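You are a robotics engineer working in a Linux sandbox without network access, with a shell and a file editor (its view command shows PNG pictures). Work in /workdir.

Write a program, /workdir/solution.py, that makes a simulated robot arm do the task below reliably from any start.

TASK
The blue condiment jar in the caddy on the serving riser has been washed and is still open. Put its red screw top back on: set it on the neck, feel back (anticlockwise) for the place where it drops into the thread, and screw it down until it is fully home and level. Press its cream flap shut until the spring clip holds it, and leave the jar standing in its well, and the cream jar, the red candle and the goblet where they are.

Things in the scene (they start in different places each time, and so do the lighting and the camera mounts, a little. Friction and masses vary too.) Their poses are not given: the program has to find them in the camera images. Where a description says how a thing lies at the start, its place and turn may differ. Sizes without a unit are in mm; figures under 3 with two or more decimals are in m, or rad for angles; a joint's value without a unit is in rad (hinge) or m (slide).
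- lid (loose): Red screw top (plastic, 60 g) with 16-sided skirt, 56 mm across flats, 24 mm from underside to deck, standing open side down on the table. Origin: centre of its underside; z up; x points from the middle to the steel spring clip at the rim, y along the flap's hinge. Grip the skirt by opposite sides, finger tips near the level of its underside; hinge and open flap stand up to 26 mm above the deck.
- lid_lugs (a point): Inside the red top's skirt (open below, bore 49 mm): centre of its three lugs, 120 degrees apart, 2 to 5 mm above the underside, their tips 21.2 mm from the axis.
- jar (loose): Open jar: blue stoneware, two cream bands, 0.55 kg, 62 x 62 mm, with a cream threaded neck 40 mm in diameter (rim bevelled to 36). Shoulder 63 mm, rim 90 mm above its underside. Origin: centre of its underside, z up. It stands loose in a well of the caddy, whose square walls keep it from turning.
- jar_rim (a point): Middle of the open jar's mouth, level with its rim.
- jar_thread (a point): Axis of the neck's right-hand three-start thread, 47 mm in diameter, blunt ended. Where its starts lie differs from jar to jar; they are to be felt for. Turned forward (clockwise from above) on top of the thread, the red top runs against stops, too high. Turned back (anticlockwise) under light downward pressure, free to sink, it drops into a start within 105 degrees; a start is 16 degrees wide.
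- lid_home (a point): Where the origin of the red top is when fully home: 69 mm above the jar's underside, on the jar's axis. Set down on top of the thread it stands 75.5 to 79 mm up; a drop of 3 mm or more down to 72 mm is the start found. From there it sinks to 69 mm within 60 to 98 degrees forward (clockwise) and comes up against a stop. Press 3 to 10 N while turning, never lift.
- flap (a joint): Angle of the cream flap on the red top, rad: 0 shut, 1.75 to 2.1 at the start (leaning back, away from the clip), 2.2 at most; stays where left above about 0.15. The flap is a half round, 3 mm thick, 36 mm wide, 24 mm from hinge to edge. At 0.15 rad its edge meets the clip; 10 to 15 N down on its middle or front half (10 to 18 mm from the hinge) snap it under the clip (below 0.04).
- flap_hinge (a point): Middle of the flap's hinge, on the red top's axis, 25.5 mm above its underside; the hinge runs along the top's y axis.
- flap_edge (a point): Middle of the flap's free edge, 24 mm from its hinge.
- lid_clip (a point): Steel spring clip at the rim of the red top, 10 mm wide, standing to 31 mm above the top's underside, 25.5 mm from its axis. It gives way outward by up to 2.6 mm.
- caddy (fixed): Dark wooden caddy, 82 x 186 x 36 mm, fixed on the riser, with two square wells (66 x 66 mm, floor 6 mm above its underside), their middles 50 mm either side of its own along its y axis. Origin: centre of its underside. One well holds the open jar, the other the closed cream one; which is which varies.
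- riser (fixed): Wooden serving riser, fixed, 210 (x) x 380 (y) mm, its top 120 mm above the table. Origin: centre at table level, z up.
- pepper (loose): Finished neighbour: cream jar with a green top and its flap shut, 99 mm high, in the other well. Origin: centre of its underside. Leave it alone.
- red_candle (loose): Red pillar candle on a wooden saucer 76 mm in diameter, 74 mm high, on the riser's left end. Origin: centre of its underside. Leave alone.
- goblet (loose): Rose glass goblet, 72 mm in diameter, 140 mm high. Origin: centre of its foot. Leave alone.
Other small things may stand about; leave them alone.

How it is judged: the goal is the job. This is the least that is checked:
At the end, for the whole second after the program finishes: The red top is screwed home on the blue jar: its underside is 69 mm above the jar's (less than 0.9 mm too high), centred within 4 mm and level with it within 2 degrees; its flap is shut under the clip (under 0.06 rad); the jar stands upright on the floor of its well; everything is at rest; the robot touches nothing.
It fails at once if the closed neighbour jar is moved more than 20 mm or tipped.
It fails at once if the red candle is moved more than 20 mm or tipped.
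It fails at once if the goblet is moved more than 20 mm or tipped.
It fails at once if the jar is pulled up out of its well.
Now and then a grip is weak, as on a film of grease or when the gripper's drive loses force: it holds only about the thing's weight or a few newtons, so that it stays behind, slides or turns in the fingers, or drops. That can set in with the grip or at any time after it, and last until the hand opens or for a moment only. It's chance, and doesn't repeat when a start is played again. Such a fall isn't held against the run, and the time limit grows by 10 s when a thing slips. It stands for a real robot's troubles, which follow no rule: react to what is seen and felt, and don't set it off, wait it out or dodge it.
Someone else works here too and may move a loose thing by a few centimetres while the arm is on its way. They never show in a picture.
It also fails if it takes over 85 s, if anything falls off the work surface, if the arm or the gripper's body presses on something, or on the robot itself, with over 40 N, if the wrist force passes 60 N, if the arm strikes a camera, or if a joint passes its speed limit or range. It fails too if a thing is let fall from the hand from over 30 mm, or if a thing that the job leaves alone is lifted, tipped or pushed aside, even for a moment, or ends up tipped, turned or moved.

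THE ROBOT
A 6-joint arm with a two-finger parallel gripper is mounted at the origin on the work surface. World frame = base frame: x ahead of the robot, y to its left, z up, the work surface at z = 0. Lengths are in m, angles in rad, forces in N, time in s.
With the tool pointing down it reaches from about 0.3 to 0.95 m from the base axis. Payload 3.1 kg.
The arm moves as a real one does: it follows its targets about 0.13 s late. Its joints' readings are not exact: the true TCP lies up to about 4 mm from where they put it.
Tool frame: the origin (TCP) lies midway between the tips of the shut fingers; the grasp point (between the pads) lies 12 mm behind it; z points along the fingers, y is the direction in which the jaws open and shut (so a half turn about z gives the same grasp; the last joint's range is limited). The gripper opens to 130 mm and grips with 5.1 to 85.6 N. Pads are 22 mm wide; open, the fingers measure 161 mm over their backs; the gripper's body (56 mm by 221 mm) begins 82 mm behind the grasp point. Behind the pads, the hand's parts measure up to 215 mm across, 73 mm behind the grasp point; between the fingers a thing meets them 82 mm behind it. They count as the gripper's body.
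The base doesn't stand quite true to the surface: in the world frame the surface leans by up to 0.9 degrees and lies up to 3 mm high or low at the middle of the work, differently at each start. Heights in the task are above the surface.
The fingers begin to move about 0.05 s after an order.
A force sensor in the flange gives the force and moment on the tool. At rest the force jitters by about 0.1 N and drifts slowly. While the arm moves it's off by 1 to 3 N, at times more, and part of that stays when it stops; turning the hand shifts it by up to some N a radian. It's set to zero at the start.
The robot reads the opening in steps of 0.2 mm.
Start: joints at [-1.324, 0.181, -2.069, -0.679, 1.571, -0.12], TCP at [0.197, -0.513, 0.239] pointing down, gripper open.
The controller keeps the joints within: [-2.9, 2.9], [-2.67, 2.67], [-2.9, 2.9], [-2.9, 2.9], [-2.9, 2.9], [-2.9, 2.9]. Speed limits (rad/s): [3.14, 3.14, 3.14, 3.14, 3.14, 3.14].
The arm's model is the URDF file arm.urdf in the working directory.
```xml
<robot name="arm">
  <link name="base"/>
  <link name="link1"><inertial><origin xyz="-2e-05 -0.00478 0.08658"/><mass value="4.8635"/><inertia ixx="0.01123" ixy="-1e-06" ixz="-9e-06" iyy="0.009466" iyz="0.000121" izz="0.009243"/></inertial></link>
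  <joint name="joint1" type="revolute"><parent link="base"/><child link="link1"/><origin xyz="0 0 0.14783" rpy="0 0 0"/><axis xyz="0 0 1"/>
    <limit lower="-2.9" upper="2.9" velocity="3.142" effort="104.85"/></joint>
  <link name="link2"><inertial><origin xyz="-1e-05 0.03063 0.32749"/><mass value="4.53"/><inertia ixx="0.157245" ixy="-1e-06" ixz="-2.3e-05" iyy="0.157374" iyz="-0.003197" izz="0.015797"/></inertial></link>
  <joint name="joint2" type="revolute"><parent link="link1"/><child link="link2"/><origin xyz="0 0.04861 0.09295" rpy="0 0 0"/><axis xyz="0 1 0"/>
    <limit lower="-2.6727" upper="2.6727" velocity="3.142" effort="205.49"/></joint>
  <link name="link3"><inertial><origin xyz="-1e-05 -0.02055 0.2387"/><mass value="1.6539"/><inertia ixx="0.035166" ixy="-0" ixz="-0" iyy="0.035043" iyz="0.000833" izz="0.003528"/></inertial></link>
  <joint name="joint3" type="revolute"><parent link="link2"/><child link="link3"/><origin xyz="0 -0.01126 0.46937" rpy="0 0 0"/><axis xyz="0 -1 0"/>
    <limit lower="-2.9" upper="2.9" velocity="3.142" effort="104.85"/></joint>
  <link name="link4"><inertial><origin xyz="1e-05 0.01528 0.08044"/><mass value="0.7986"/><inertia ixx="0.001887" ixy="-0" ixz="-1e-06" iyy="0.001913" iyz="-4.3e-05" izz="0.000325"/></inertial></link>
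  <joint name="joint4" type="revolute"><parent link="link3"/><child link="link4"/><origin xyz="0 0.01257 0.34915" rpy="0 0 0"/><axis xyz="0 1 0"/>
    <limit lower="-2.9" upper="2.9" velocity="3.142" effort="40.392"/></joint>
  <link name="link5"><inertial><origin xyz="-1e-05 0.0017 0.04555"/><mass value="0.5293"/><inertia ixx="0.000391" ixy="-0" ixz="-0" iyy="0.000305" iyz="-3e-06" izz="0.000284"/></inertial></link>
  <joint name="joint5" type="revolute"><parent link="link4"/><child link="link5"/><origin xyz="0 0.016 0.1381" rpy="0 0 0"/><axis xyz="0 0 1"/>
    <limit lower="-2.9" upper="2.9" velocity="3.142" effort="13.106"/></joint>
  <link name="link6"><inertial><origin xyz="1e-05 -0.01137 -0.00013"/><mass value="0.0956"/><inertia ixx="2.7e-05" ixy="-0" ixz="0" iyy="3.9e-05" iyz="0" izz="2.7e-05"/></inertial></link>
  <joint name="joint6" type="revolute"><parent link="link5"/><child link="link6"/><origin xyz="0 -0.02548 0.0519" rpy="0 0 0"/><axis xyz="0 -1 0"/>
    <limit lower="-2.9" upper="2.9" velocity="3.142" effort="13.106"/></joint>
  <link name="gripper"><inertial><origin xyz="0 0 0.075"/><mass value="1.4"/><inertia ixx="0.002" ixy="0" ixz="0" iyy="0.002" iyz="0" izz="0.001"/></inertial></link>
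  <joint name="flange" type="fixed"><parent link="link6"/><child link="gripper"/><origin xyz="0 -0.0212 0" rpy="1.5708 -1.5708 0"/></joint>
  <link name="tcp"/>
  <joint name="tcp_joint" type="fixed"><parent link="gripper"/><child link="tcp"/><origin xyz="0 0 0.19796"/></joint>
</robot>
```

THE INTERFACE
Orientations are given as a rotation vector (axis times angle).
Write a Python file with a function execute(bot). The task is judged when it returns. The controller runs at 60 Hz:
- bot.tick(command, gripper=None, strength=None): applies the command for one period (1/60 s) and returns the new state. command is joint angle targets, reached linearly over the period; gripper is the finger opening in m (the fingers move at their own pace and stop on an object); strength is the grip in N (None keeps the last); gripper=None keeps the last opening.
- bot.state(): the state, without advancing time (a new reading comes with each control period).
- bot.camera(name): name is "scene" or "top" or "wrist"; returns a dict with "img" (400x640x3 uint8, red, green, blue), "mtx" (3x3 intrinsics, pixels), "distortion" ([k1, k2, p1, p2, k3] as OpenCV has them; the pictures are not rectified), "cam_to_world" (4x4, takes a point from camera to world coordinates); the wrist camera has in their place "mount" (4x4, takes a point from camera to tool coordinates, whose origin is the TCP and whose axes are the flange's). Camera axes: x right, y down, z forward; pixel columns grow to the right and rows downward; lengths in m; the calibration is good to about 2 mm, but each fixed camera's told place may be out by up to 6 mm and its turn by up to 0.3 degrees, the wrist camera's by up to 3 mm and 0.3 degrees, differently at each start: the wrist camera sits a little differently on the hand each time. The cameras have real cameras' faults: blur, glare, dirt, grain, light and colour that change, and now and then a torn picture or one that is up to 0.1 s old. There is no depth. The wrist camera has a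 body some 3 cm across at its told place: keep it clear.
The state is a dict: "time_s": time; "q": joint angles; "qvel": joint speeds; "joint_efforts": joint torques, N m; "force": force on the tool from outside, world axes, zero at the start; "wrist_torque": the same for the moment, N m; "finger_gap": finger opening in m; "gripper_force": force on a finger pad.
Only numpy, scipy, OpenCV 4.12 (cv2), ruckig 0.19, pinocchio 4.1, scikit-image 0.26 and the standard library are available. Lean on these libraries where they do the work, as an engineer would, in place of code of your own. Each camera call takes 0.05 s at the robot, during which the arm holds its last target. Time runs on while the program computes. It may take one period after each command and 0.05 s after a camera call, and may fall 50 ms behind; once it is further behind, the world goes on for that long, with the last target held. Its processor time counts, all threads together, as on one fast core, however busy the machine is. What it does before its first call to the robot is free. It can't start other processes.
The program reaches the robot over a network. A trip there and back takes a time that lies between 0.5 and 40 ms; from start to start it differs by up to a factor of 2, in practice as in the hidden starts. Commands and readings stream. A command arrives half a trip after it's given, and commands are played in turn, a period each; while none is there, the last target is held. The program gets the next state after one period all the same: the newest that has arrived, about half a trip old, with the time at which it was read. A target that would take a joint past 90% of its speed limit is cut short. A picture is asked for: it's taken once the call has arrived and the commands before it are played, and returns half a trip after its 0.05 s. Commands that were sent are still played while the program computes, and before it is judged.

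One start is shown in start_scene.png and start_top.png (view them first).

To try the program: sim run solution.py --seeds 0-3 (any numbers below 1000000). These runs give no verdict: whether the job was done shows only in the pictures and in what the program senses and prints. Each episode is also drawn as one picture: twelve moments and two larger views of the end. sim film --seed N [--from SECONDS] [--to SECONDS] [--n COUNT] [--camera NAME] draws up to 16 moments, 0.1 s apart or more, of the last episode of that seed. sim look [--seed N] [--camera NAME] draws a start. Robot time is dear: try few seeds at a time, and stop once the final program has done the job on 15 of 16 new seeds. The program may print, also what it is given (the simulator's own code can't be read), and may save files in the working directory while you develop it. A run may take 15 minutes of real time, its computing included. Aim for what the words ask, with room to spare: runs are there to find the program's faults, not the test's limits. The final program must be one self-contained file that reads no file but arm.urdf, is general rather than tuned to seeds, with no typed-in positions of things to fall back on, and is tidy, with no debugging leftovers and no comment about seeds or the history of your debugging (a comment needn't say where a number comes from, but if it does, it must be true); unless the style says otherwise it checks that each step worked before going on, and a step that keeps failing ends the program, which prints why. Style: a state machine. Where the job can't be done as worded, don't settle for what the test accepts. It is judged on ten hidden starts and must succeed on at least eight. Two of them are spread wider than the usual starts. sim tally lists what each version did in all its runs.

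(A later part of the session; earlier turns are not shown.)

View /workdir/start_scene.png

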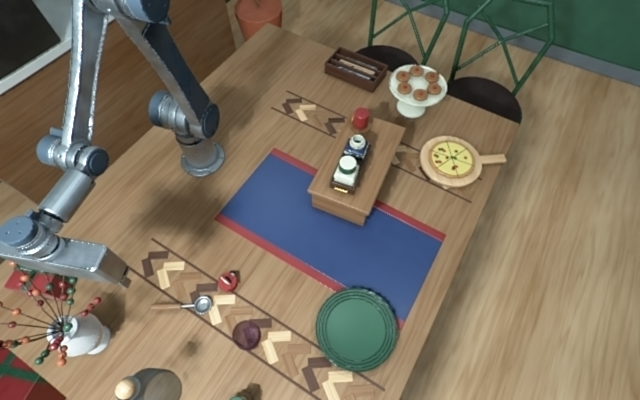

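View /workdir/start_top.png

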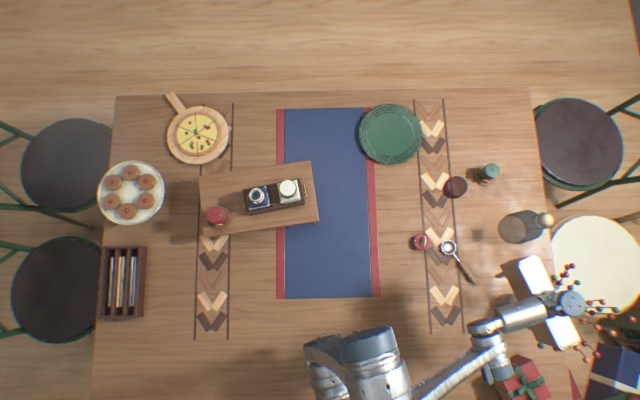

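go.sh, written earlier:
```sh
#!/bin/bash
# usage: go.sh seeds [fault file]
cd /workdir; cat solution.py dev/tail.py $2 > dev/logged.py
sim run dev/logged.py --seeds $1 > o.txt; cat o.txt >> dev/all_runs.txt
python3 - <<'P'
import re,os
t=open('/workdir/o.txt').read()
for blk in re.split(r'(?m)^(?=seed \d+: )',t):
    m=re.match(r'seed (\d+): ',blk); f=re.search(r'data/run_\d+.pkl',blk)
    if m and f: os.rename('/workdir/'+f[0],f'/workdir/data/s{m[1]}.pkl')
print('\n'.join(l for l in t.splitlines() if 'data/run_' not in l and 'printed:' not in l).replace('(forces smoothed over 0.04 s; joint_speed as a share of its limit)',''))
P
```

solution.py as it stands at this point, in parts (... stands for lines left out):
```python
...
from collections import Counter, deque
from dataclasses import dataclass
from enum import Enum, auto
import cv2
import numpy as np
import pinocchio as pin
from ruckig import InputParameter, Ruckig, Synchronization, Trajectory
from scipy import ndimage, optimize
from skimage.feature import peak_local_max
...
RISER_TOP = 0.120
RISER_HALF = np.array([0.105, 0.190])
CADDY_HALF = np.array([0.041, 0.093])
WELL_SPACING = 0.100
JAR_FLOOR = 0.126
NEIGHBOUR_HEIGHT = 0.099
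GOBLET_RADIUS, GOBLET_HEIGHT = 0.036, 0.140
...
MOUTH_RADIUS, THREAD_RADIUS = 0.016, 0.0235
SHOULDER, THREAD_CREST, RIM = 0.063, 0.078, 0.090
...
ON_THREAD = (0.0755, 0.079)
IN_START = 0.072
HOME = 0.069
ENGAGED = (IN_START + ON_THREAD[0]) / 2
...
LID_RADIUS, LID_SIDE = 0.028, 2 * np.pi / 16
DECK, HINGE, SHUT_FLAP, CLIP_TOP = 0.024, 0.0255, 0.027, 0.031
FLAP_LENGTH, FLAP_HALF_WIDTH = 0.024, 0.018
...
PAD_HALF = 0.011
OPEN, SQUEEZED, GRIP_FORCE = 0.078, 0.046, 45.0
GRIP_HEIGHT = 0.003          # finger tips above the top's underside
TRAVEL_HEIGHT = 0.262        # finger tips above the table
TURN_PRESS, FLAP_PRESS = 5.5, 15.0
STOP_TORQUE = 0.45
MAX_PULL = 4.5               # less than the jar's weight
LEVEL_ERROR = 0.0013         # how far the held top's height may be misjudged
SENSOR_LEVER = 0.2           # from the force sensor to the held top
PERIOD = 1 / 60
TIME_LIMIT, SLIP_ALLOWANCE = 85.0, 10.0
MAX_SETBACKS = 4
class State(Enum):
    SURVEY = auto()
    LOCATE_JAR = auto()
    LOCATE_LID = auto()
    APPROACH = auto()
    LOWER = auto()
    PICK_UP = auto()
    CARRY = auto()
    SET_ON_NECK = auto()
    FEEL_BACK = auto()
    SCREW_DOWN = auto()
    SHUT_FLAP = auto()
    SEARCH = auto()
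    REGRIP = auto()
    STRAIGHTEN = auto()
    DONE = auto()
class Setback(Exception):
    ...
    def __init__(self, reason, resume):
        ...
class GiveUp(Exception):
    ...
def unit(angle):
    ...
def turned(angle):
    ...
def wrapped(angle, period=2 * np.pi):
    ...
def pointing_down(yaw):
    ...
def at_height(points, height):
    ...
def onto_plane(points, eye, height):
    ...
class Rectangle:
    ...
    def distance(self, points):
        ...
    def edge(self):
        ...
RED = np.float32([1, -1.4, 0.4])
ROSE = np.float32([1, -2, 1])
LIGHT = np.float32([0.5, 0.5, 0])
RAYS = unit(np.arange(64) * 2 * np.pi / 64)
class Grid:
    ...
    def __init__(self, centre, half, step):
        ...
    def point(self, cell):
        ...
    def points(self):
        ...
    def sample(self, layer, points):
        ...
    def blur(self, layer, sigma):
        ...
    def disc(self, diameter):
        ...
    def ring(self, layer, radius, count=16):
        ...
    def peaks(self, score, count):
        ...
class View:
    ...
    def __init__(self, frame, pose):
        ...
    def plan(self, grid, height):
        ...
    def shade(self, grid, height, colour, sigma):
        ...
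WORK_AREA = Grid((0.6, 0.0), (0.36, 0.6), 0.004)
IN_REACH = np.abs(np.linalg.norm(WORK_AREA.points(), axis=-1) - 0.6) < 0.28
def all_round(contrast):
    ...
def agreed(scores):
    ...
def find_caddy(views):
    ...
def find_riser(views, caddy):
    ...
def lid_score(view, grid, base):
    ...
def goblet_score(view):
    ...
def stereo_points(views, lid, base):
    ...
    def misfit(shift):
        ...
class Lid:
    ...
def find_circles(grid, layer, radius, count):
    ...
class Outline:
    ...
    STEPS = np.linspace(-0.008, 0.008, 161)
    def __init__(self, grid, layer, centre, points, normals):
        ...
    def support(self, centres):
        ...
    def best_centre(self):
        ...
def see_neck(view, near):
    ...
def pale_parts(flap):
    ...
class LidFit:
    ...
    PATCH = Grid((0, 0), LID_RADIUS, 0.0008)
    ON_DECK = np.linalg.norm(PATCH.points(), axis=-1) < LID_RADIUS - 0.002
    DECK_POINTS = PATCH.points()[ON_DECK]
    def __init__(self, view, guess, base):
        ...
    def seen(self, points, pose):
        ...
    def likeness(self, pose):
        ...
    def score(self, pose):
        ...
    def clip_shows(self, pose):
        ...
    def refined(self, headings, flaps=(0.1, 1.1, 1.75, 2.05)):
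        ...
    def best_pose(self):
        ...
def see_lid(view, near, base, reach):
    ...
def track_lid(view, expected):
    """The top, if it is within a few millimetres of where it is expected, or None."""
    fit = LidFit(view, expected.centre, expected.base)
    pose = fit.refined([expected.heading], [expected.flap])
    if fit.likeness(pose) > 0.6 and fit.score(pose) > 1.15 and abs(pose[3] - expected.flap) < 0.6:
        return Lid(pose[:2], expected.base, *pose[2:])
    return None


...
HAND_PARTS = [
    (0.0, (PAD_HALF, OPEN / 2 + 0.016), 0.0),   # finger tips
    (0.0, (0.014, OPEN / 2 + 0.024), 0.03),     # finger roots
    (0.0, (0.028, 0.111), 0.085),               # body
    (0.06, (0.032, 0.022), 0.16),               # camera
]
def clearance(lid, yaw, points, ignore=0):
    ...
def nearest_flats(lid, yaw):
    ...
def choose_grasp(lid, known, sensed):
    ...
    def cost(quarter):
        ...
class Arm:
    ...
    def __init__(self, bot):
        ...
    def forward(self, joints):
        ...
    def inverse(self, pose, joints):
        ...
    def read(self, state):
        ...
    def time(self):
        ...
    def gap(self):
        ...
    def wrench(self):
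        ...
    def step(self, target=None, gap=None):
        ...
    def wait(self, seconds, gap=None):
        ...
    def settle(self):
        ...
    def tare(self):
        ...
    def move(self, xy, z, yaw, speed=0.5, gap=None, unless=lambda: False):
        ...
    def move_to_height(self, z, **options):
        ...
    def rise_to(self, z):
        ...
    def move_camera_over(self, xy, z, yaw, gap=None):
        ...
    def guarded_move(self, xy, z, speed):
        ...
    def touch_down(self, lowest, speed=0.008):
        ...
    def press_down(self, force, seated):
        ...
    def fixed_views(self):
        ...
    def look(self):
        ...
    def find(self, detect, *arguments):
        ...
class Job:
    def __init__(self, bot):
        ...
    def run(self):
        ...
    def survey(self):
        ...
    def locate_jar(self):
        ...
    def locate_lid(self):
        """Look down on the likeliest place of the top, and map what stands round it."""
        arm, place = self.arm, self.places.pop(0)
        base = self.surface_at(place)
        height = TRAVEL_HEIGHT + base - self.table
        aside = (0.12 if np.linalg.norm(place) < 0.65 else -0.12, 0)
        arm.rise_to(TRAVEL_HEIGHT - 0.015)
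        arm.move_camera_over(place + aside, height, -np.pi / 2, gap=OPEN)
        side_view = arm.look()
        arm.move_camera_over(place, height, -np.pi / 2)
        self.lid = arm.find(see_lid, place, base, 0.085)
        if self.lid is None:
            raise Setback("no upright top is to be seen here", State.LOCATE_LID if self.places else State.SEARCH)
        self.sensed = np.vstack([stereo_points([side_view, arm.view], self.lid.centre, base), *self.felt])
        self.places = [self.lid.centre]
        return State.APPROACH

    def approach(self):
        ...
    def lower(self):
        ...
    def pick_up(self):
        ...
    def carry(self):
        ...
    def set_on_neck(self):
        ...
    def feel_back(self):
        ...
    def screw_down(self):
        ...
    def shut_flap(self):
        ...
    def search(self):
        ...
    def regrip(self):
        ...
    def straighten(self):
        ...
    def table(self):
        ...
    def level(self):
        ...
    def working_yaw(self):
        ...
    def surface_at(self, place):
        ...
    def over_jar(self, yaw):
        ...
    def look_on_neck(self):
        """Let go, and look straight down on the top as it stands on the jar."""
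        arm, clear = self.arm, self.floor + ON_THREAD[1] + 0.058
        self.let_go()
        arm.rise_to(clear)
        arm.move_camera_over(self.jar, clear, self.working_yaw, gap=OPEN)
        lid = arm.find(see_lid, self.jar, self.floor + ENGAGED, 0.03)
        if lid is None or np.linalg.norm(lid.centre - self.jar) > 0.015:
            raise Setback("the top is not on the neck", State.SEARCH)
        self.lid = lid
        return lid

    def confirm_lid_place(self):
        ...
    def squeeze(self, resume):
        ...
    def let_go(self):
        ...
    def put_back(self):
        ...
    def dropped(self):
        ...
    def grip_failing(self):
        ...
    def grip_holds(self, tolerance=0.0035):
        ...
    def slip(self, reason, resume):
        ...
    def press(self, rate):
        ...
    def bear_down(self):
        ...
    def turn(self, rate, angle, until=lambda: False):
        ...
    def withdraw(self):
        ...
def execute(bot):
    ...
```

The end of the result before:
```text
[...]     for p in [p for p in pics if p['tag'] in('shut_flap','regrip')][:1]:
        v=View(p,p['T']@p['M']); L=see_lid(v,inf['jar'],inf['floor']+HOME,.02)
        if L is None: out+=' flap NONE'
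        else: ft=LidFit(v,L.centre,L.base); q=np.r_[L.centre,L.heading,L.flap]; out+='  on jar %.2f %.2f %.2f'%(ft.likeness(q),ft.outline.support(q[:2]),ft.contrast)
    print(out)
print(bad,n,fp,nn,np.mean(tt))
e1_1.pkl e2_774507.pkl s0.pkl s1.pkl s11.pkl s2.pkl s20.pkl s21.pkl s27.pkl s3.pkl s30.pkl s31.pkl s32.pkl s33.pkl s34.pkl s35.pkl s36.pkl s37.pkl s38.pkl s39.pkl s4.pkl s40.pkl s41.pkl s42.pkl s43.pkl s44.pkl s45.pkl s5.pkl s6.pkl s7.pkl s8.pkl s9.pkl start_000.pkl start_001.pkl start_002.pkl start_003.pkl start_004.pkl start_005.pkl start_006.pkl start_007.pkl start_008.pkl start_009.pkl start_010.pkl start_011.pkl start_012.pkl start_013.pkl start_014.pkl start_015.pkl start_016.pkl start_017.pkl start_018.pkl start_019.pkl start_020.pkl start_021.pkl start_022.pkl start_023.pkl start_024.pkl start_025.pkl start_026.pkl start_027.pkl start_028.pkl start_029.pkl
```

```bash
cd /workdir && cat > dev/trk.py <<'P'
# margins of track_lid: true in-hand / hover pictures against displaced expectations
import sys,pickle,glob; sys.path.insert(0,'.')
from solution import *
rng=np.random.default_rng(0); T=[];F=[]
def ev(v,e):
    fit=LidFit(v,e.centre,e.base); p=fit.refined([e.heading],[e.flap])
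    return fit.likeness(p),fit.outline.support(p[:2]),np.linalg.norm(p[:2]-e.centre),abs(p[2]-e.heading),abs(p[3]-e.flap)
for f in sorted(glob.glob('data/s[0-9]*.pkl')):
    log,pics,inf=pickle.load(open(f,'rb')); base=inf['floor']-.126
    I=[i for i,p in enumerate(pics) if p['tag']=='pick_up']
    if not I: continue
    p=[p for p in pics[:I[0]] if p['tag']=='locate_lid'][-1]; v=View(p,p['T']@p['M']); L0=see_lid(v,v.eye[:2],base,.085)
    if L0 is None: continue
    p0=pics[I[0]]; y0=np.arctan2(p0['T'][1,0],p0['T'][0,0])
    hov=[p for p in pics[:I[0]] if p['tag']=='approach'][-1]
    cases=[(hov,L0),(p0,L0)]
    for p in pics[I[0]+1:]:
        if p['tag'] not in('pick_up','set_on_neck','feel_back','screw_down'): break
        y=np.arctan2(p['T'][1,0],p['T'][0,0]); cases.append((p,Lid(p['T'][:2,3]+.001*unit(y),p['T'][2,3]-.003,L0.heading+y-y0,L0.flap)))
    for p,e in cases:
        v=View(p,p['T']@p['M']); r=ev(v,e); T.append((r,f,p['tag']))
        for k in range(4):
            d=rng.uniform(.012,.05); r=ev(v,Lid(e.centre+d*unit(rng.uniform(0,7)),e.base,e.heading,e.flap)); F.append((r,f,p['tag'],'d%.0f'%(d*1e3)))
        a=rng.uniform(.6,2.5)*rng.choice([-1,1]); r=ev(v,Lid(e.centre,e.base,e.heading+a,e.flap)); F.append((r,f,p['tag'],'a%.1f'%a))
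print(len(T),len(F))
for r,*x in sorted(T,key=lambda t:t[0][0]+t[0][1])[:22]: print('true ',np.round(r,3),x)
F=[t for t in F if t[0][2]<.007 and t[0][4]<.6 and (t[3][0]=='d' or t[0][3]<.3)]
for r,*x in sorted(F,key=lambda t:-t[0][0]-t[0][1])[:22]: print('false',np.round(r,3),x)
P
python3 dev/trk.py
```

```text
152 760
true  [-0.186  0.279  0.007  0.214  0.539] ['data/s38.pkl', 'set_on_neck']
true  [0.144 0.34  0.001 0.538 0.57 ] ['data/s40.pkl', 'set_on_neck']
true  [0.342 0.276 0.008 0.039 0.041] ['data/s34.pkl', 'pick_up']
true  [0.435 0.261 0.007 0.704 0.178] ['data/s8.pkl', 'approach']
true  [0.601 0.1   0.027 0.681 0.134] ['data/s40.pkl', 'set_on_neck']
true  [0.507 0.312 0.008 0.025 0.01 ] ['data/s34.pkl', 'pick_up']
true  [0.5   0.336 0.008 0.026 0.009] ['data/s34.pkl', 'pick_up']
true  [0.772 0.155 0.022 1.802 0.325] ['data/s38.pkl', 'set_on_neck']
true  [0.5   0.452 0.004 0.182 1.636] ['data/s11.pkl', 'feel_back']
true  [0.793 0.169 0.015 0.177 0.425] ['data/s40.pkl', 'set_on_neck']
true  [0.481 0.497 0.003 0.209 0.573] ['data/s11.pkl', 'feel_back']
true  [0.509 0.489 0.003 0.209 0.569] ['data/s11.pkl', 'feel_back']
true  [0.758 0.269 0.008 0.096 1.867] ['data/s2.pkl', 'approach']
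true  [0.962 0.135 0.02  0.005 0.021] ['data/s2.pkl', 'pick_up']
true  [0.672 0.466 0.001 0.063 0.116] ['data/s45.pkl', 'feel_back']
true  [0.666 0.473 0.001 0.059 0.118] ['data/s45.pkl', 'feel_back']
true  [0.666 0.481 0.001 0.063 0.104] ['data/s45.pkl', 'feel_back']
true  [0.975 0.202 0.017 0.009 0.112] ['data/s8.pkl', 'pick_up']
true  [0.773 0.444 0.002 0.018 0.044] ['data/s2.pkl', 'screw_down']
true  [0.738 0.509 0.001 0.033 0.038] ['data/s2.pkl', 'set_on_neck']
true  [0.901 0.395 0.005 0.019 0.046] ['data/s5.pkl', 'pick_up']
true  [0.747 0.552 0.001 0.045 0.065] ['data/s20.pkl', 'set_on_neck']
false [0.981 0.434 0.004 0.01  0.001] ['data/s8.pkl', 'pick_up', 'd13']
false [0.947 0.448 0.006 0.003 0.002] ['data/s8.pkl', 'pick_up', 'd21']
false [0.905 0.219 0.002 0.195 0.056] ['data/s0.pkl', 'set_on_neck', 'd39']
false [0.811 0.293 0.006 0.781 0.519] ['data/s2.pkl', 'pick_up', 'd18']
false [0.836 0.256 0.004 0.021 0.294] ['data/s4.pkl', 'set_on_neck', 'd39']
false [0.825 0.252 0.006 0.51  0.571] ['data/s34.pkl', 'pick_up', 'd34']
false [0.741 0.329 0.006 0.085 0.135] ['data/s43.pkl', 'approach', 'd32']
false [0.759 0.299 0.001 0.543 0.332] ['data/s9.pkl', 'pick_up', 'd39']
false [0.611 0.402 0.006 0.44  0.248] ['data/s20.pkl', 'approach', 'd39']
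false [0.747 0.253 0.001 0.774 0.154] ['data/s5.pkl', 'set_on_neck', 'd35']
false [0.763 0.23  0.002 0.77  0.14 ] ['data/s5.pkl', 'set_on_neck', 'd35']
false [0.72  0.272 0.007 0.32  0.139] ['data/s32.pkl', 'pick_up', 'd44']
false [0.635 0.343 0.007 0.335 0.582] ['data/s43.pkl', 'pick_up', 'd42']
false [0.652 0.32  0.004 0.176 0.143] ['data/s40.pkl', 'set_on_neck', 'd39']
false [0.692 0.269 0.006 0.693 0.31 ] ['data/s38.pkl', 'set_on_neck', 'd26']
false [0.669 0.282 0.006 1.539 0.09 ] ['data/s11.pkl', 'approach', 'd32']
false [0.561 0.374 0.005 1.205 0.128] ['data/s11.pkl', 'approach', 'd40']
false [0.723 0.21  0.007 0.792 0.084] ['data/s2.pkl', 'screw_down', 'd41']
false [0.615 0.314 0.007 0.638 0.39 ] ['data/s34.pkl', 'pick_up', 'd29']
false [0.618 0.307 0.006 1.252 0.548] ['data/s33.pkl', 'pick_up', 'd27']
false [0.617 0.298 0.007 0.241 0.352] ['data/s34.pkl', 'pick_up', 'd37']
false [0.65  0.264 0.003 0.26  0.154] ['data/s39.pkl', 'pick_up', 'd46']
```

```bash
cd /workdir && cat > dev/side.py <<'P'
import sys,pickle,glob; sys.path.insert(0,'.')
from solution import *
for f in sorted(glob.glob('data/s[0-9]*.pkl')):
    log,pics,inf=pickle.load(open(f,'rb')); base=inf['floor']-.126
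    I=[i for i,p in enumerate(pics) if p['tag']=='approach']
    if not I: continue
    P=[p for p in pics[:I[0]] if p['tag']=='locate_lid']
    if len(P)<2: continue
    a,b=[View(p,p['T']@p['M']) for p in P[-2:]]
    L0=see_lid(b,b.eye[:2],base,.085); L=see_lid(a,b.eye[:2],base,.085)
    print(f,(a.eye-b.eye).round(2),None if L is None or L0 is None else (((L.centre-L0.centre)*1e3).round(1),round(np.degrees(wrapped(L.heading-L0.heading))),round(L.flap-L0.flap,2)))
P
python3 dev/side.py
```

```text
data/s0.pkl [0.12 0.   0.  ] (array([-0.2,  0.2]), 2, np.float64(-0.02))
data/s1.pkl [ 0.12 -0.    0.  ] (array([-0.9,  0. ]), -1, np.float64(-0.04))
data/s11.pkl [0.12 0.   0.  ] (array([-1.1,  0.5]), 1, np.float64(-0.1))
data/s2.pkl [0.12 0.   0.  ] (array([-0.7,  1. ]), 1, np.float64(0.02))
data/s20.pkl [0.12 0.   0.  ] (array([ 20. , -15.7]), -1, np.float64(-0.02))
data/s21.pkl [ 0.12 -0.    0.  ] (array([-2. ,  0.1]), -1, np.float64(-0.0))
data/s27.pkl [0.12 0.   0.  ] (array([ 0.6, -0.1]), 0, np.float64(0.02))
data/s3.pkl [-0.12  0.   -0.  ] (array([ 0.4, -0.2]), 0, np.float64(0.01))
data/s30.pkl [0.12 0.   0.  ] (array([1.9, 2.5]), -4, np.float64(-0.43))
data/s31.pkl [ 0.12 -0.    0.  ] (array([-0. ,  0.4]), 0, np.float64(-0.12))
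data/s32.pkl [0.12 0.   0.  ] (array([0.5, 0.7]), 1, np.float64(-0.18))
data/s33.pkl [0.12 0.   0.  ] (array([-0.9,  1.1]), -1, np.float64(0.01))
data/s34.pkl [0.12 0.   0.  ] (array([0.2, 0.6]), 0, np.float64(0.02))
data/s35.pkl [ 0.12  0.   -0.  ] (array([ 1.2, -0.1]), 0, np.float64(-0.04))
data/s36.pkl [0.12 0.   0.  ] (array([1.8, 0.2]), 0, np.float64(-0.26))
data/s37.pkl [0.12 0.   0.  ] (array([-0.8,  0.3]), 1, np.float64(-0.0))
data/s38.pkl [-0.12  0.   -0.  ] (array([ 0. , -1.5]), -1, np.float64(-0.27))
data/s39.pkl [0.12 0.   0.  ] (array([1.4, 0. ]), 0, np.float64(0.04))
data/s4.pkl [ 0.12 -0.    0.  ] (array([0.2, 0.1]), -1, np.float64(0.01))
data/s40.pkl [0.12 0.   0.  ] (array([-1.1,  0.3]), 0, np.float64(-0.0))
data/s41.pkl [0.12 0.   0.  ] (array([-2.7,  0.2]), 1, np.float64(-0.0))
data/s42.pkl [ 0.12 -0.    0.  ] (array([0.3, 0.8]), 0, np.float64(0.04))
data/s43.pkl [0.12 0.   0.  ] (array([-1.4,  0.6]), 1, np.float64(-0.03))
data/s44.pkl [0.12 0.   0.  ] (array([-1.3,  0.2]), 0, np.float64(0.0))
data/s45.pkl [ 0.12 -0.    0.  ] (array([-0.2,  0.7]), 1, np.float64(0.01))
data/s5.pkl [0.12 0.   0.  ] (array([1.7, 0.8]), -1, np.float64(0.02))
data/s6.pkl [ 0.12 -0.    0.  ] (array([-0.5,  0.6]), 3, np.float64(-0.02))
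data/s7.pkl [-0.12  0.   -0.  ] (array([-1.4,  0.3]), -1, np.float64(0.02))
data/s8.pkl [ 0.12 -0.    0.  ] (array([-0.9,  0.3]), 0, np.float64(-0.02))
data/s9.pkl [0.12 0.   0.  ] (array([-1.9,  0.4]), -2, np.float64(0.07))
```

```bash
cd /workdir && python3 - <<'P'
s=open('solution.py').read()
def rep(a,b,n=1):
    global s
    assert s.count(a)==n,(a,s.count(a))
    s=s.replace(a,b)
rep('''    if fit.likeness(pose) > 0.6 and fit.score(pose) > 1.15 and abs(pose[3] - expected.flap) < 0.6:''',
'''    if fit.score(pose) > 1.06 and fit.outline.support(pose[:2]) > 0.34 and abs(pose[3] - expected.flap) < 0.6:''')
rep('''        self.lid = arm.find(see_lid, place, base, 0.085)
''','''        self.lid = arm.find(see_lid, place, base, 0.085) or see_lid(side_view, place, base, 0.085)
''')
rep('''        """Let go, and look straight down on the top as it stands on the jar."""
        arm, clear = self.arm, self.floor + ON_THREAD[1] + 0.058
        self.let_go()
        arm.rise_to(clear)
        arm.move_camera_over(self.jar, clear, self.working_yaw, gap=OPEN)
        lid = arm.find(see_lid, self.jar, self.floor + ENGAGED, 0.03)
        if lid is None or np.linalg.norm(lid.centre - self.jar) > 0.015:
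            raise Setback("the top is not on the neck", State.SEARCH)
        self.lid = lid
        return lid
''','''        """Let go, and look straight down on the top on the jar; from a second side if glare or shade hides it."""
        arm, clear = self.arm, self.floor + ON_THREAD[1] + 0.058
        self.let_go()
        arm.rise_to(clear)
        for yaw in (self.working_yaw, self.working_yaw + np.pi / 2):
            arm.move_camera_over(self.jar, clear, yaw, gap=OPEN)
            lid = arm.find(see_lid, self.jar, self.floor + ENGAGED, 0.03)
            if lid is not None and np.linalg.norm(lid.centre - self.jar) < 0.015:
                self.lid = lid
                return lid
        raise Setback("the top is not on the neck", State.SEARCH)
''')
open('solution.py','w').write(s)
P
awk 'length>120{print FILENAME": "FNR": "length}' solution.py; sim run solution.py --seeds 100-103 | tee -a dev/final_runs.txt
```

```text
seed 100: ran (40.24 s, 0.19 s of it while the program computed)
  peaks (forces smoothed over 0.04 s; joint_speed as a share of its limit): {'wrist_N': 13.41, 'joint_speed': 0.72}
  printed:
    Done: the top is screwed home and its flap is shut.
seed 101: ran (54.19 s, 0.23 s of it while the program computed)
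  peaks (forces smoothed over 0.04 s; joint_speed as a share of its limit): {'wrist_N': 13.48, 'joint_speed': 0.72}
  printed:
    19.9 s, PICK_UP: the top did not come up firmly with the hand; resuming at LOCATE_LID.
    Done: the top is screwed home and its flap is shut.
seed 102: ran (59.21 s, 0.25 s of it while the program computed)
  peaks (forces smoothed over 0.04 s; joint_speed as a share of its limit): {'wrist_N': 14.46, 'joint_speed': 0.73}; upsets: ['lid was moved 26 mm at 14.1 s']
  printed:
    15.7 s, APPROACH: the top has been moved; resuming at LOCATE_LID.
    26.4 s, PICK_UP: the top did not come up firmly with the hand; resuming at LOCATE_LID.
    Done: the top is screwed home and its flap is shut.
seed 103: ran (44.21 s, 0.24 s of it while the program computed)
  peaks (forces smoothed over 0.04 s; joint_speed as a share of its limit): {'wrist_N': 15.43, 'joint_speed': 0.72}; upsets: ['lid was moved 18 mm at 8.2 s']
  printed:
    Done: the top is screwed home and its flap is shut.
seed 100 drawn, picture: /workdir/pics/film_72_100.png
seed 101 drawn, picture: /workdir/pics/film_72_101.png
seed 102 drawn, picture: /workdir/pics/film_72_102.png
seed 103 drawn, picture: /workdir/pics/film_72_103.png
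4 run
```

```bash
cd /workdir && grep -h -o "upsets.*" dev/all_runs.txt | sed 's/[0-9.]\+/N/g' | sort | uniq -c; grep -A1 -E "^seed (11|37|44):" dev/all_runs.txt
```

View /workdir/pics/film_72_101.png

```text
     13 upsets: ['lid was moved N mm at N s']
seed 11: ran (64.83 s, 0.28 s of it while the program computed)
  peaks (forces smoothed over 0.04 s; joint_speed as a share of its limit): {'wrist_N': 13.8, 'joint_speed': 0.73}
--
seed 37: ran (66.53 s, 0.26 s of it while the program computed)
  peaks (forces smoothed over 0.04 s; joint_speed as a share of its limit): {'wrist_N': 13.67, 'joint_speed': 0.72}
--
seed 44: ran (54.45 s, 0.33 s of it while the program computed)
  peaks (forces smoothed over 0.04 s; joint_speed as a share of its limit): {'wrist_N': 14.64, 'joint_speed': 0.72}
```

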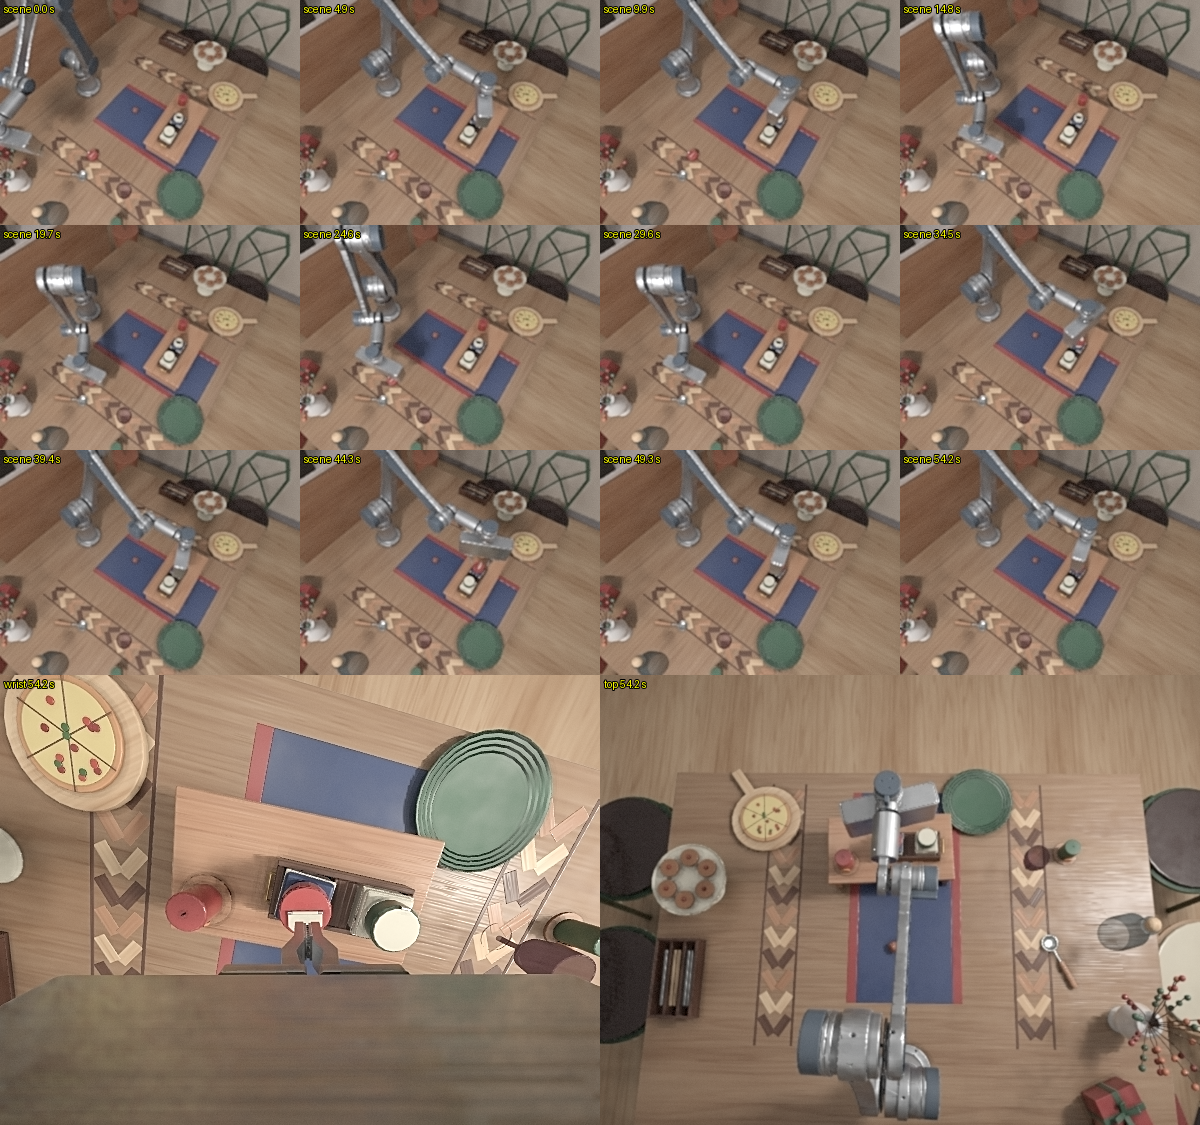

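```bash
cd /workdir && cat > dev/f_stop.py <<'P'
def _stop(self): 
    self.put_back(); raise GiveUp('test ends here')
Job.carry=_stop
P
dev/go.sh 101-102 dev/f_stop.py | grep -v -E 'survey|drawn|lower  |carry  '
```

```text
seed 101: ran (24.31 s, 0.19 s of it while the program computed)
  peaks : {'wrist_N': 8.68, 'joint_speed': 0.72}
        9.8 locate_jar  jar [0.655  0.0428] floor 0.1245 mount [ 0.5 -1.   0. ] 
       12.8 locate_lid   
       14.8 approach    lid [ 0.3566 -0.3383] flap 2.05 yaw -81 off 0 clear 135 79 
       19.9 pick_up     base -0.6 gap 0.05586 grips (2.3 0.3 -103)
    Stopped in CARRY: test ends here.
seed 102: ran (30.88 s, 0.26 s of it while the program computed)
  peaks : {'wrist_N': 9.26, 'joint_speed': 0.73}; upsets: ['lid was moved 26 mm at 14.1 s']
        9.6 locate_jar  jar [0.5087 0.0666] floor 0.1235 mount [-2.2 -0.7  0. ] 
       13.0 locate_lid   
       15.7 approach    lid [ 0.4578 -0.1888] flap 2.02 yaw -48 off -0 clear 83 32 
    15.7 s, APPROACH: the top has been moved; resuming at LOCATE_LID.
       19.0 locate_lid   
       21.3 approach    lid [ 0.4335 -0.1806] flap 2.02 yaw -49 off -0 clear 79 31 
       26.4 pick_up     base -1.1 gap 0.05586 grips (3.1 0.3 103)
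    Stopped in CARRY: test ends here.
2 run
```

```bash
cd /workdir && sim run solution.py --seeds 104-109 | tee -a dev/final_runs.txt | sed 's/ (forces smoothed.*limit)//'
```

```text
seed 104: ran (42.25 s, 0.18 s of it while the program computed)
  peaks: {'wrist_N': 13.19, 'joint_speed': 0.72}
  printed:
    Done: the top is screwed home and its flap is shut.
seed 105: ran (45.83 s, 0.23 s of it while the program computed)
  peaks: {'wrist_N': 13.15, 'joint_speed': 0.72}; upsets: ['lid was moved 29 mm at 12.9 s']
  printed:
    14.1 s, APPROACH: the top has been moved; resuming at LOCATE_LID.
    Done: the top is screwed home and its flap is shut.
seed 106: ran (41.82 s, 0.26 s of it while the program computed)
  peaks: {'wrist_N': 13.55, 'joint_speed': 0.72}
  printed:
    Done: the top is screwed home and its flap is shut.
seed 107: ran (41.27 s, 0.26 s of it while the program computed)
  peaks: {'wrist_N': 13.31, 'joint_speed': 0.72}
  printed:
    Done: the top is screwed home and its flap is shut.
seed 108: ran (74.73 s, 0.41 s of it while the program computed)
  peaks: {'wrist_N': 12.45, 'joint_speed': 0.71}; upsets: ['lid was moved 27 mm at 13.0 s']
  printed:
    15.0 s, APPROACH: the top has been moved; resuming at LOCATE_LID.
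    26.6 s, PICK_UP: the top did not come up firmly with the hand; resuming at LOCATE_LID.
    39.8 s, PICK_UP: the top did not come up firmly with the hand; resuming at LOCATE_LID.
    50.8 s, PICK_UP: the grip is weak; resuming at PICK_UP.
    Done: the top is screwed home and its flap is shut.
seed 109: ran (45.18 s, 0.23 s of it while the program computed)
  peaks: {'wrist_N': 14.82, 'joint_speed': 0.72}
  printed:
    Done: the top is screwed home and its flap is shut.
seed 104 drawn, picture: /workdir/pics/film_80_104.png
seed 105 drawn, picture: /workdir/pics/film_80_105.png
seed 106 drawn, picture: /workdir/pics/film_80_106.png
seed 107 drawn, picture: /workdir/pics/film_80_107.png
seed 108 drawn, picture: /workdir/pics/film_80_108.png
seed 109 drawn, picture: /workdir/pics/film_80_109.png
6 run
```

```bash
cd /workdir && dev/go.sh 108 dev/f_stop.py | grep -v -E 'survey|drawn'; python3 - <<'P'
import pickle,numpy as np
for s in (108,101,102):
    log,pics,info=pickle.load(open(f'/workdir/data/s{s}.pkl','rb'))
    L=[l for l in log if l['tag']=='pick_up']
    print(s,' '.join('%.1f/%.0f'%(l['finger_gap']*1e3,l['gripper_force']) for l in L[:90:2]))
P
```

View /workdir/pics/film_80_108.png

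```text
seed 108: ran (31.13 s, 0.28 s of it while the program computed)
  peaks : {'wrist_N': 6.59, 'joint_speed': 0.71}; upsets: ['lid was moved 27 mm at 13.0 s']
        8.7 locate_jar  jar [ 0.6922 -0.0569] floor 0.1290 mount [ 1.1 -0.8  0. ] 
       12.1 locate_lid   
       15.0 approach    lid [ 0.5266 -0.3695] flap 2.03 yaw -167 off 0 clear 34 30 
    15.0 s, APPROACH: the top has been moved; resuming at LOCATE_LID.
       18.6 locate_lid   
       21.1 approach    lid [ 0.5115 -0.3907] flap 2.05 yaw -165 off -0 clear 53 43 
       25.1 lower        
       26.6 pick_up     base -3.8 gap 0.05586 grips (1.1 1.1 34)
       28.3 carry        
    Stopped in CARRY: test ends here.
1 run
108 77.9/0 77.9/0 77.9/0 77.9/0 77.9/0 77.9/0 77.9/0 77.9/0 77.9/0 77.9/0 77.9/0 77.9/0 77.9/0 77.7/0 73.1/0 65.9/0 57.3/0 55.9/45 55.9/45 55.9/45 55.9/45 55.9/45 55.9/45 55.9/45 55.9/45 55.9/45 55.9/45 55.9/45 55.9/45 55.9/45 55.9/45 55.9/45 55.9/45 55.9/45 55.9/45 55.9/45 55.9/45 55.9/45 55.9/45 55.9/45 55.9/45 55.9/45 55.9/45 55.9/45
101 77.9/0 77.9/0 77.9/0 77.9/0 77.9/0 77.9/0 77.9/0 77.9/0 77.9/0 77.9/0 77.7/0 73.1/0 65.9/0 57.3/1 55.9/45 55.9/45 55.9/45 55.9/45 55.9/45 55.9/45 55.9/45 55.9/45 55.9/45 55.9/45 55.9/45 55.9/45 55.9/45 55.9/45 55.9/45 55.9/45 55.9/45 55.9/45 55.9/45 55.9/45 55.9/45 55.9/45 55.9/45 55.9/45 55.9/45 55.9/45 55.9/45
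102 77.9/0 77.9/0 77.9/0 77.9/0 77.9/0 77.9/0 77.9/0 77.9/0 77.9/0 77.9/0 75.8/0 69.7/0 61.7/0 55.9/45 55.9/45 55.9/45 55.9/45 55.9/45 55.9/45 55.9/45 55.9/45 55.9/45 55.9/45 55.9/45 55.9/45 55.9/45 55.9/45 55.9/45 55.9/45 55.9/45 55.9/45 55.9/45 55.9/45 55.9/45 55.9/45 55.9/45 55.9/45 55.9/45 55.9/45 55.9/45 55.9/45
```

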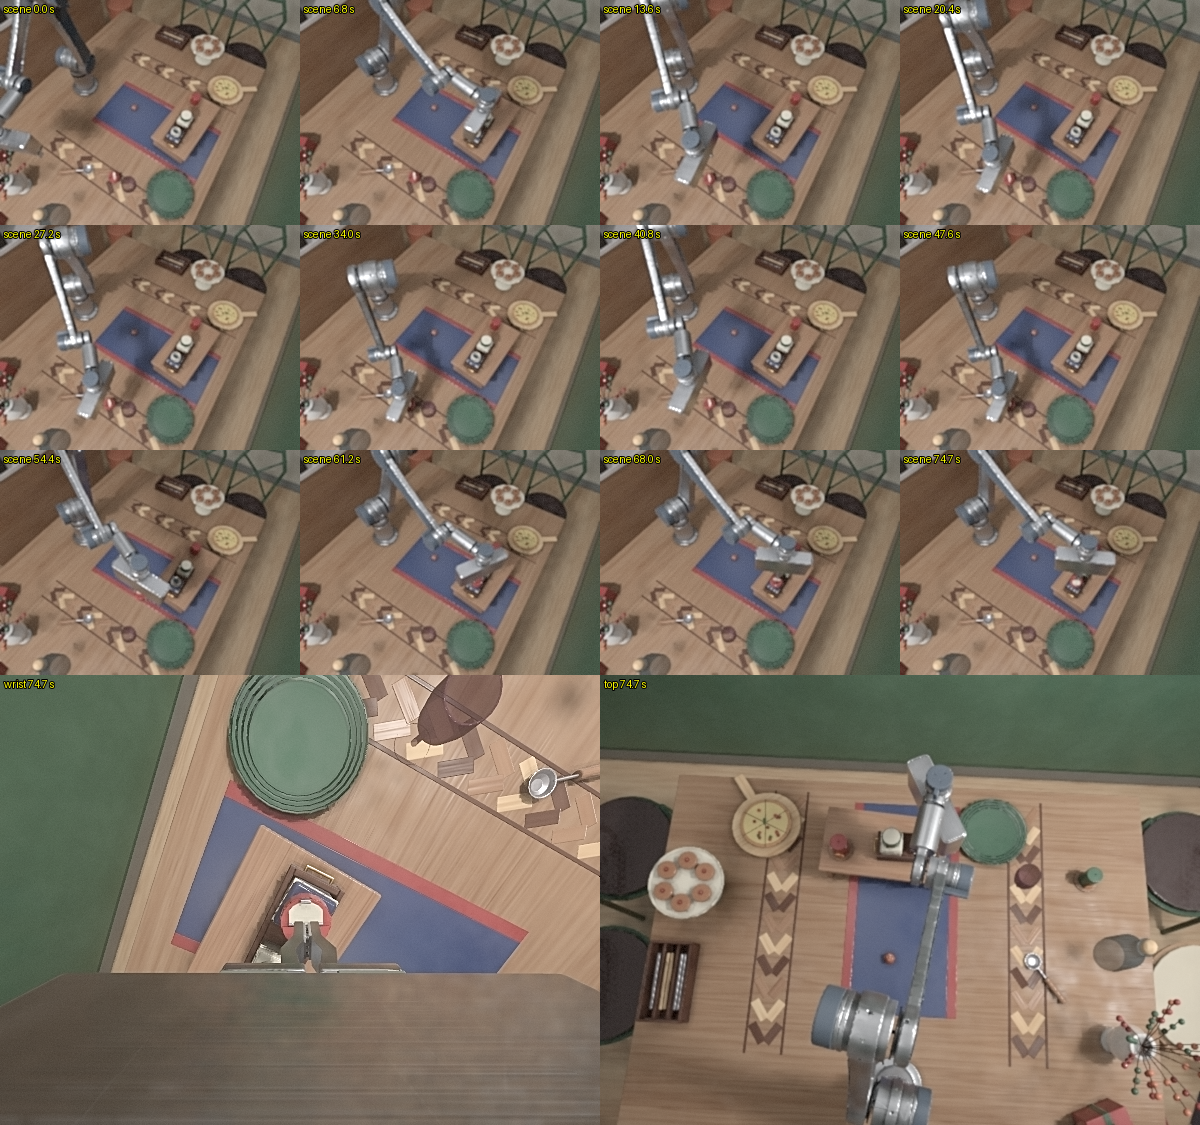

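```bash
cd /workdir && sim run solution.py --seeds 110-115 | tee -a dev/final_runs.txt | sed 's/ (forces smoothed.*limit)//'
```

```text
seed 110: ran (42.54 s, 0.2 s of it while the program computed)
  peaks: {'wrist_N': 14.08, 'joint_speed': 0.72}
  printed:
    Done: the top is screwed home and its flap is shut.
seed 111: ran (46.08 s, 0.21 s of it while the program computed)
  peaks: {'wrist_N': 15.28, 'joint_speed': 0.73}
  printed:
    Done: the top is screwed home and its flap is shut.
seed 112: ran (46.73 s, 0.22 s of it while the program computed)
  peaks: {'wrist_N': 14.71, 'joint_speed': 0.73}
  printed:
    Done: the top is screwed home and its flap is shut.
seed 113: ran (47.63 s, 0.23 s of it while the program computed)
  peaks: {'wrist_N': 14.66, 'joint_speed': 0.72}
  printed:
    Done: the top is screwed home and its flap is shut.
seed 114: ran (48.01 s, 0.22 s of it while the program computed)
  peaks: {'wrist_N': 13.48, 'joint_speed': 0.72}
  printed:
    Done: the top is screwed home and its flap is shut.
seed 115: ran (42.59 s, 0.22 s of it while the program computed)
  peaks: {'wrist_N': 15.48, 'joint_speed': 0.73}
  printed:
    Done: the top is screwed home and its flap is shut.
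seed 110 drawn, picture: /workdir/pics/film_87_110.png
seed 111 drawn, picture: /workdir/pics/film_87_111.png
seed 112 drawn, picture: /workdir/pics/film_87_112.png
seed 113 drawn, picture: /workdir/pics/film_87_113.png
seed 114 drawn, picture: /workdir/pics/film_87_114.png
seed 115 drawn, picture: /workdir/pics/film_87_115.png
6 run
```

```bash
cd /workdir && python3 - <<'P'
import cv2,glob,numpy as np,re
fs={}
for l in open('dev/final_runs.txt'):
    m=re.match(r'seed (\d+) drawn, picture: (\S+)',l)
    if m: fs[int(m[1])]=m[2]
ims=[]
for s,f in sorted(fs.items()):
    im=cv2.imread(f); c=im[675+150:675+320,200:410]; c=cv2.resize(c,None,fx=1.7,fy=1.7,interpolation=cv2.INTER_CUBIC)
    cv2.putText(c,str(s),(5,22),0,.7,(0,255,255),2); ims.append(c)
cv2.imwrite('m.png',np.vstack([np.hstack(ims[i:i+4]) for i in range(0,16,4)]))
P
sim tally | tail -8; grep -n -i -E 'seed|debug|todo|pickle|open\(' solution.py; grep -n 'print(' solution.py
```

View /workdir/m.png

```text
version 14, dev/logged.py: 3 runs, on seeds 38-40; peak wrist force 14 N, highest fall 41 mm, largest shift of a thing to be left alone 1 mm
version 15, dev/logged.py: 3 runs, on seeds 41-43; peak wrist force 15 N, highest fall 2 mm, largest shift of a thing to be left alone 0 mm
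version 16, dev/logged.py: 2 runs, on seeds 44-45; peak wrist force 15 N, highest fall 0 mm, largest shift of a thing to be left alone 0 mm
version 17, dev/logged.py: 1 runs, on seeds 45; peak wrist force 9 N, highest fall 0 mm, largest shift of a thing to be left alone 0 mm
version 18, dev/logged.py: 1 runs, on seeds 45; peak wrist force 9 N, highest fall 0 mm, largest shift of a thing to be left alone 0 mm
version 19, dev/logged.py: 1 runs, on seeds 45; peak wrist force 16 N, highest fall 0 mm, largest shift of a thing to be left alone 0 mm
version 20, solution.py as it stands: 16 runs, on seeds 100-115; peak wrist force 16 N, highest fall 0 mm, largest shift of a thing to be left alone 0 mm
version 21, dev/logged.py: 3 runs, on seeds 101-102,108; peak wrist force 9 N, highest fall 0 mm, largest shift of a thing to be left alone 0 mm
697:                    print(f"{self.arm.time:.1f} s, {state.name}: {setback}; resuming at {setback.resume.name}.")
699:            print("Done: the top is screwed home and its flap is shut.")
701:            print(f"Stopped in {state.name}: {reason}.")
```

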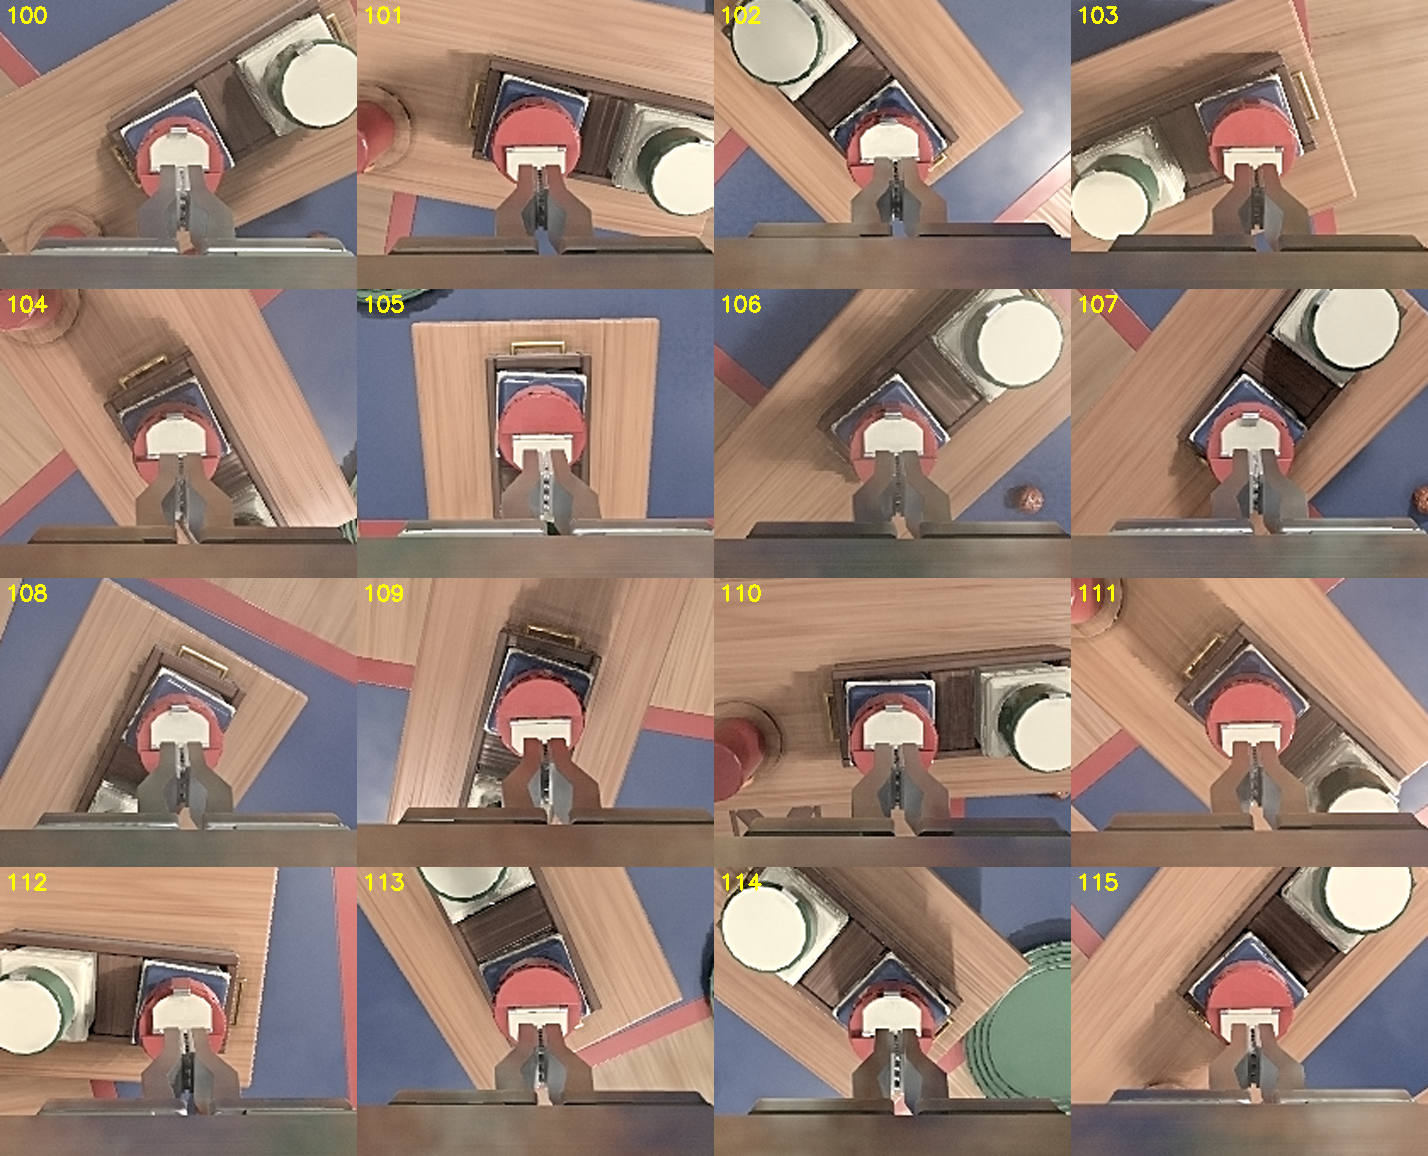

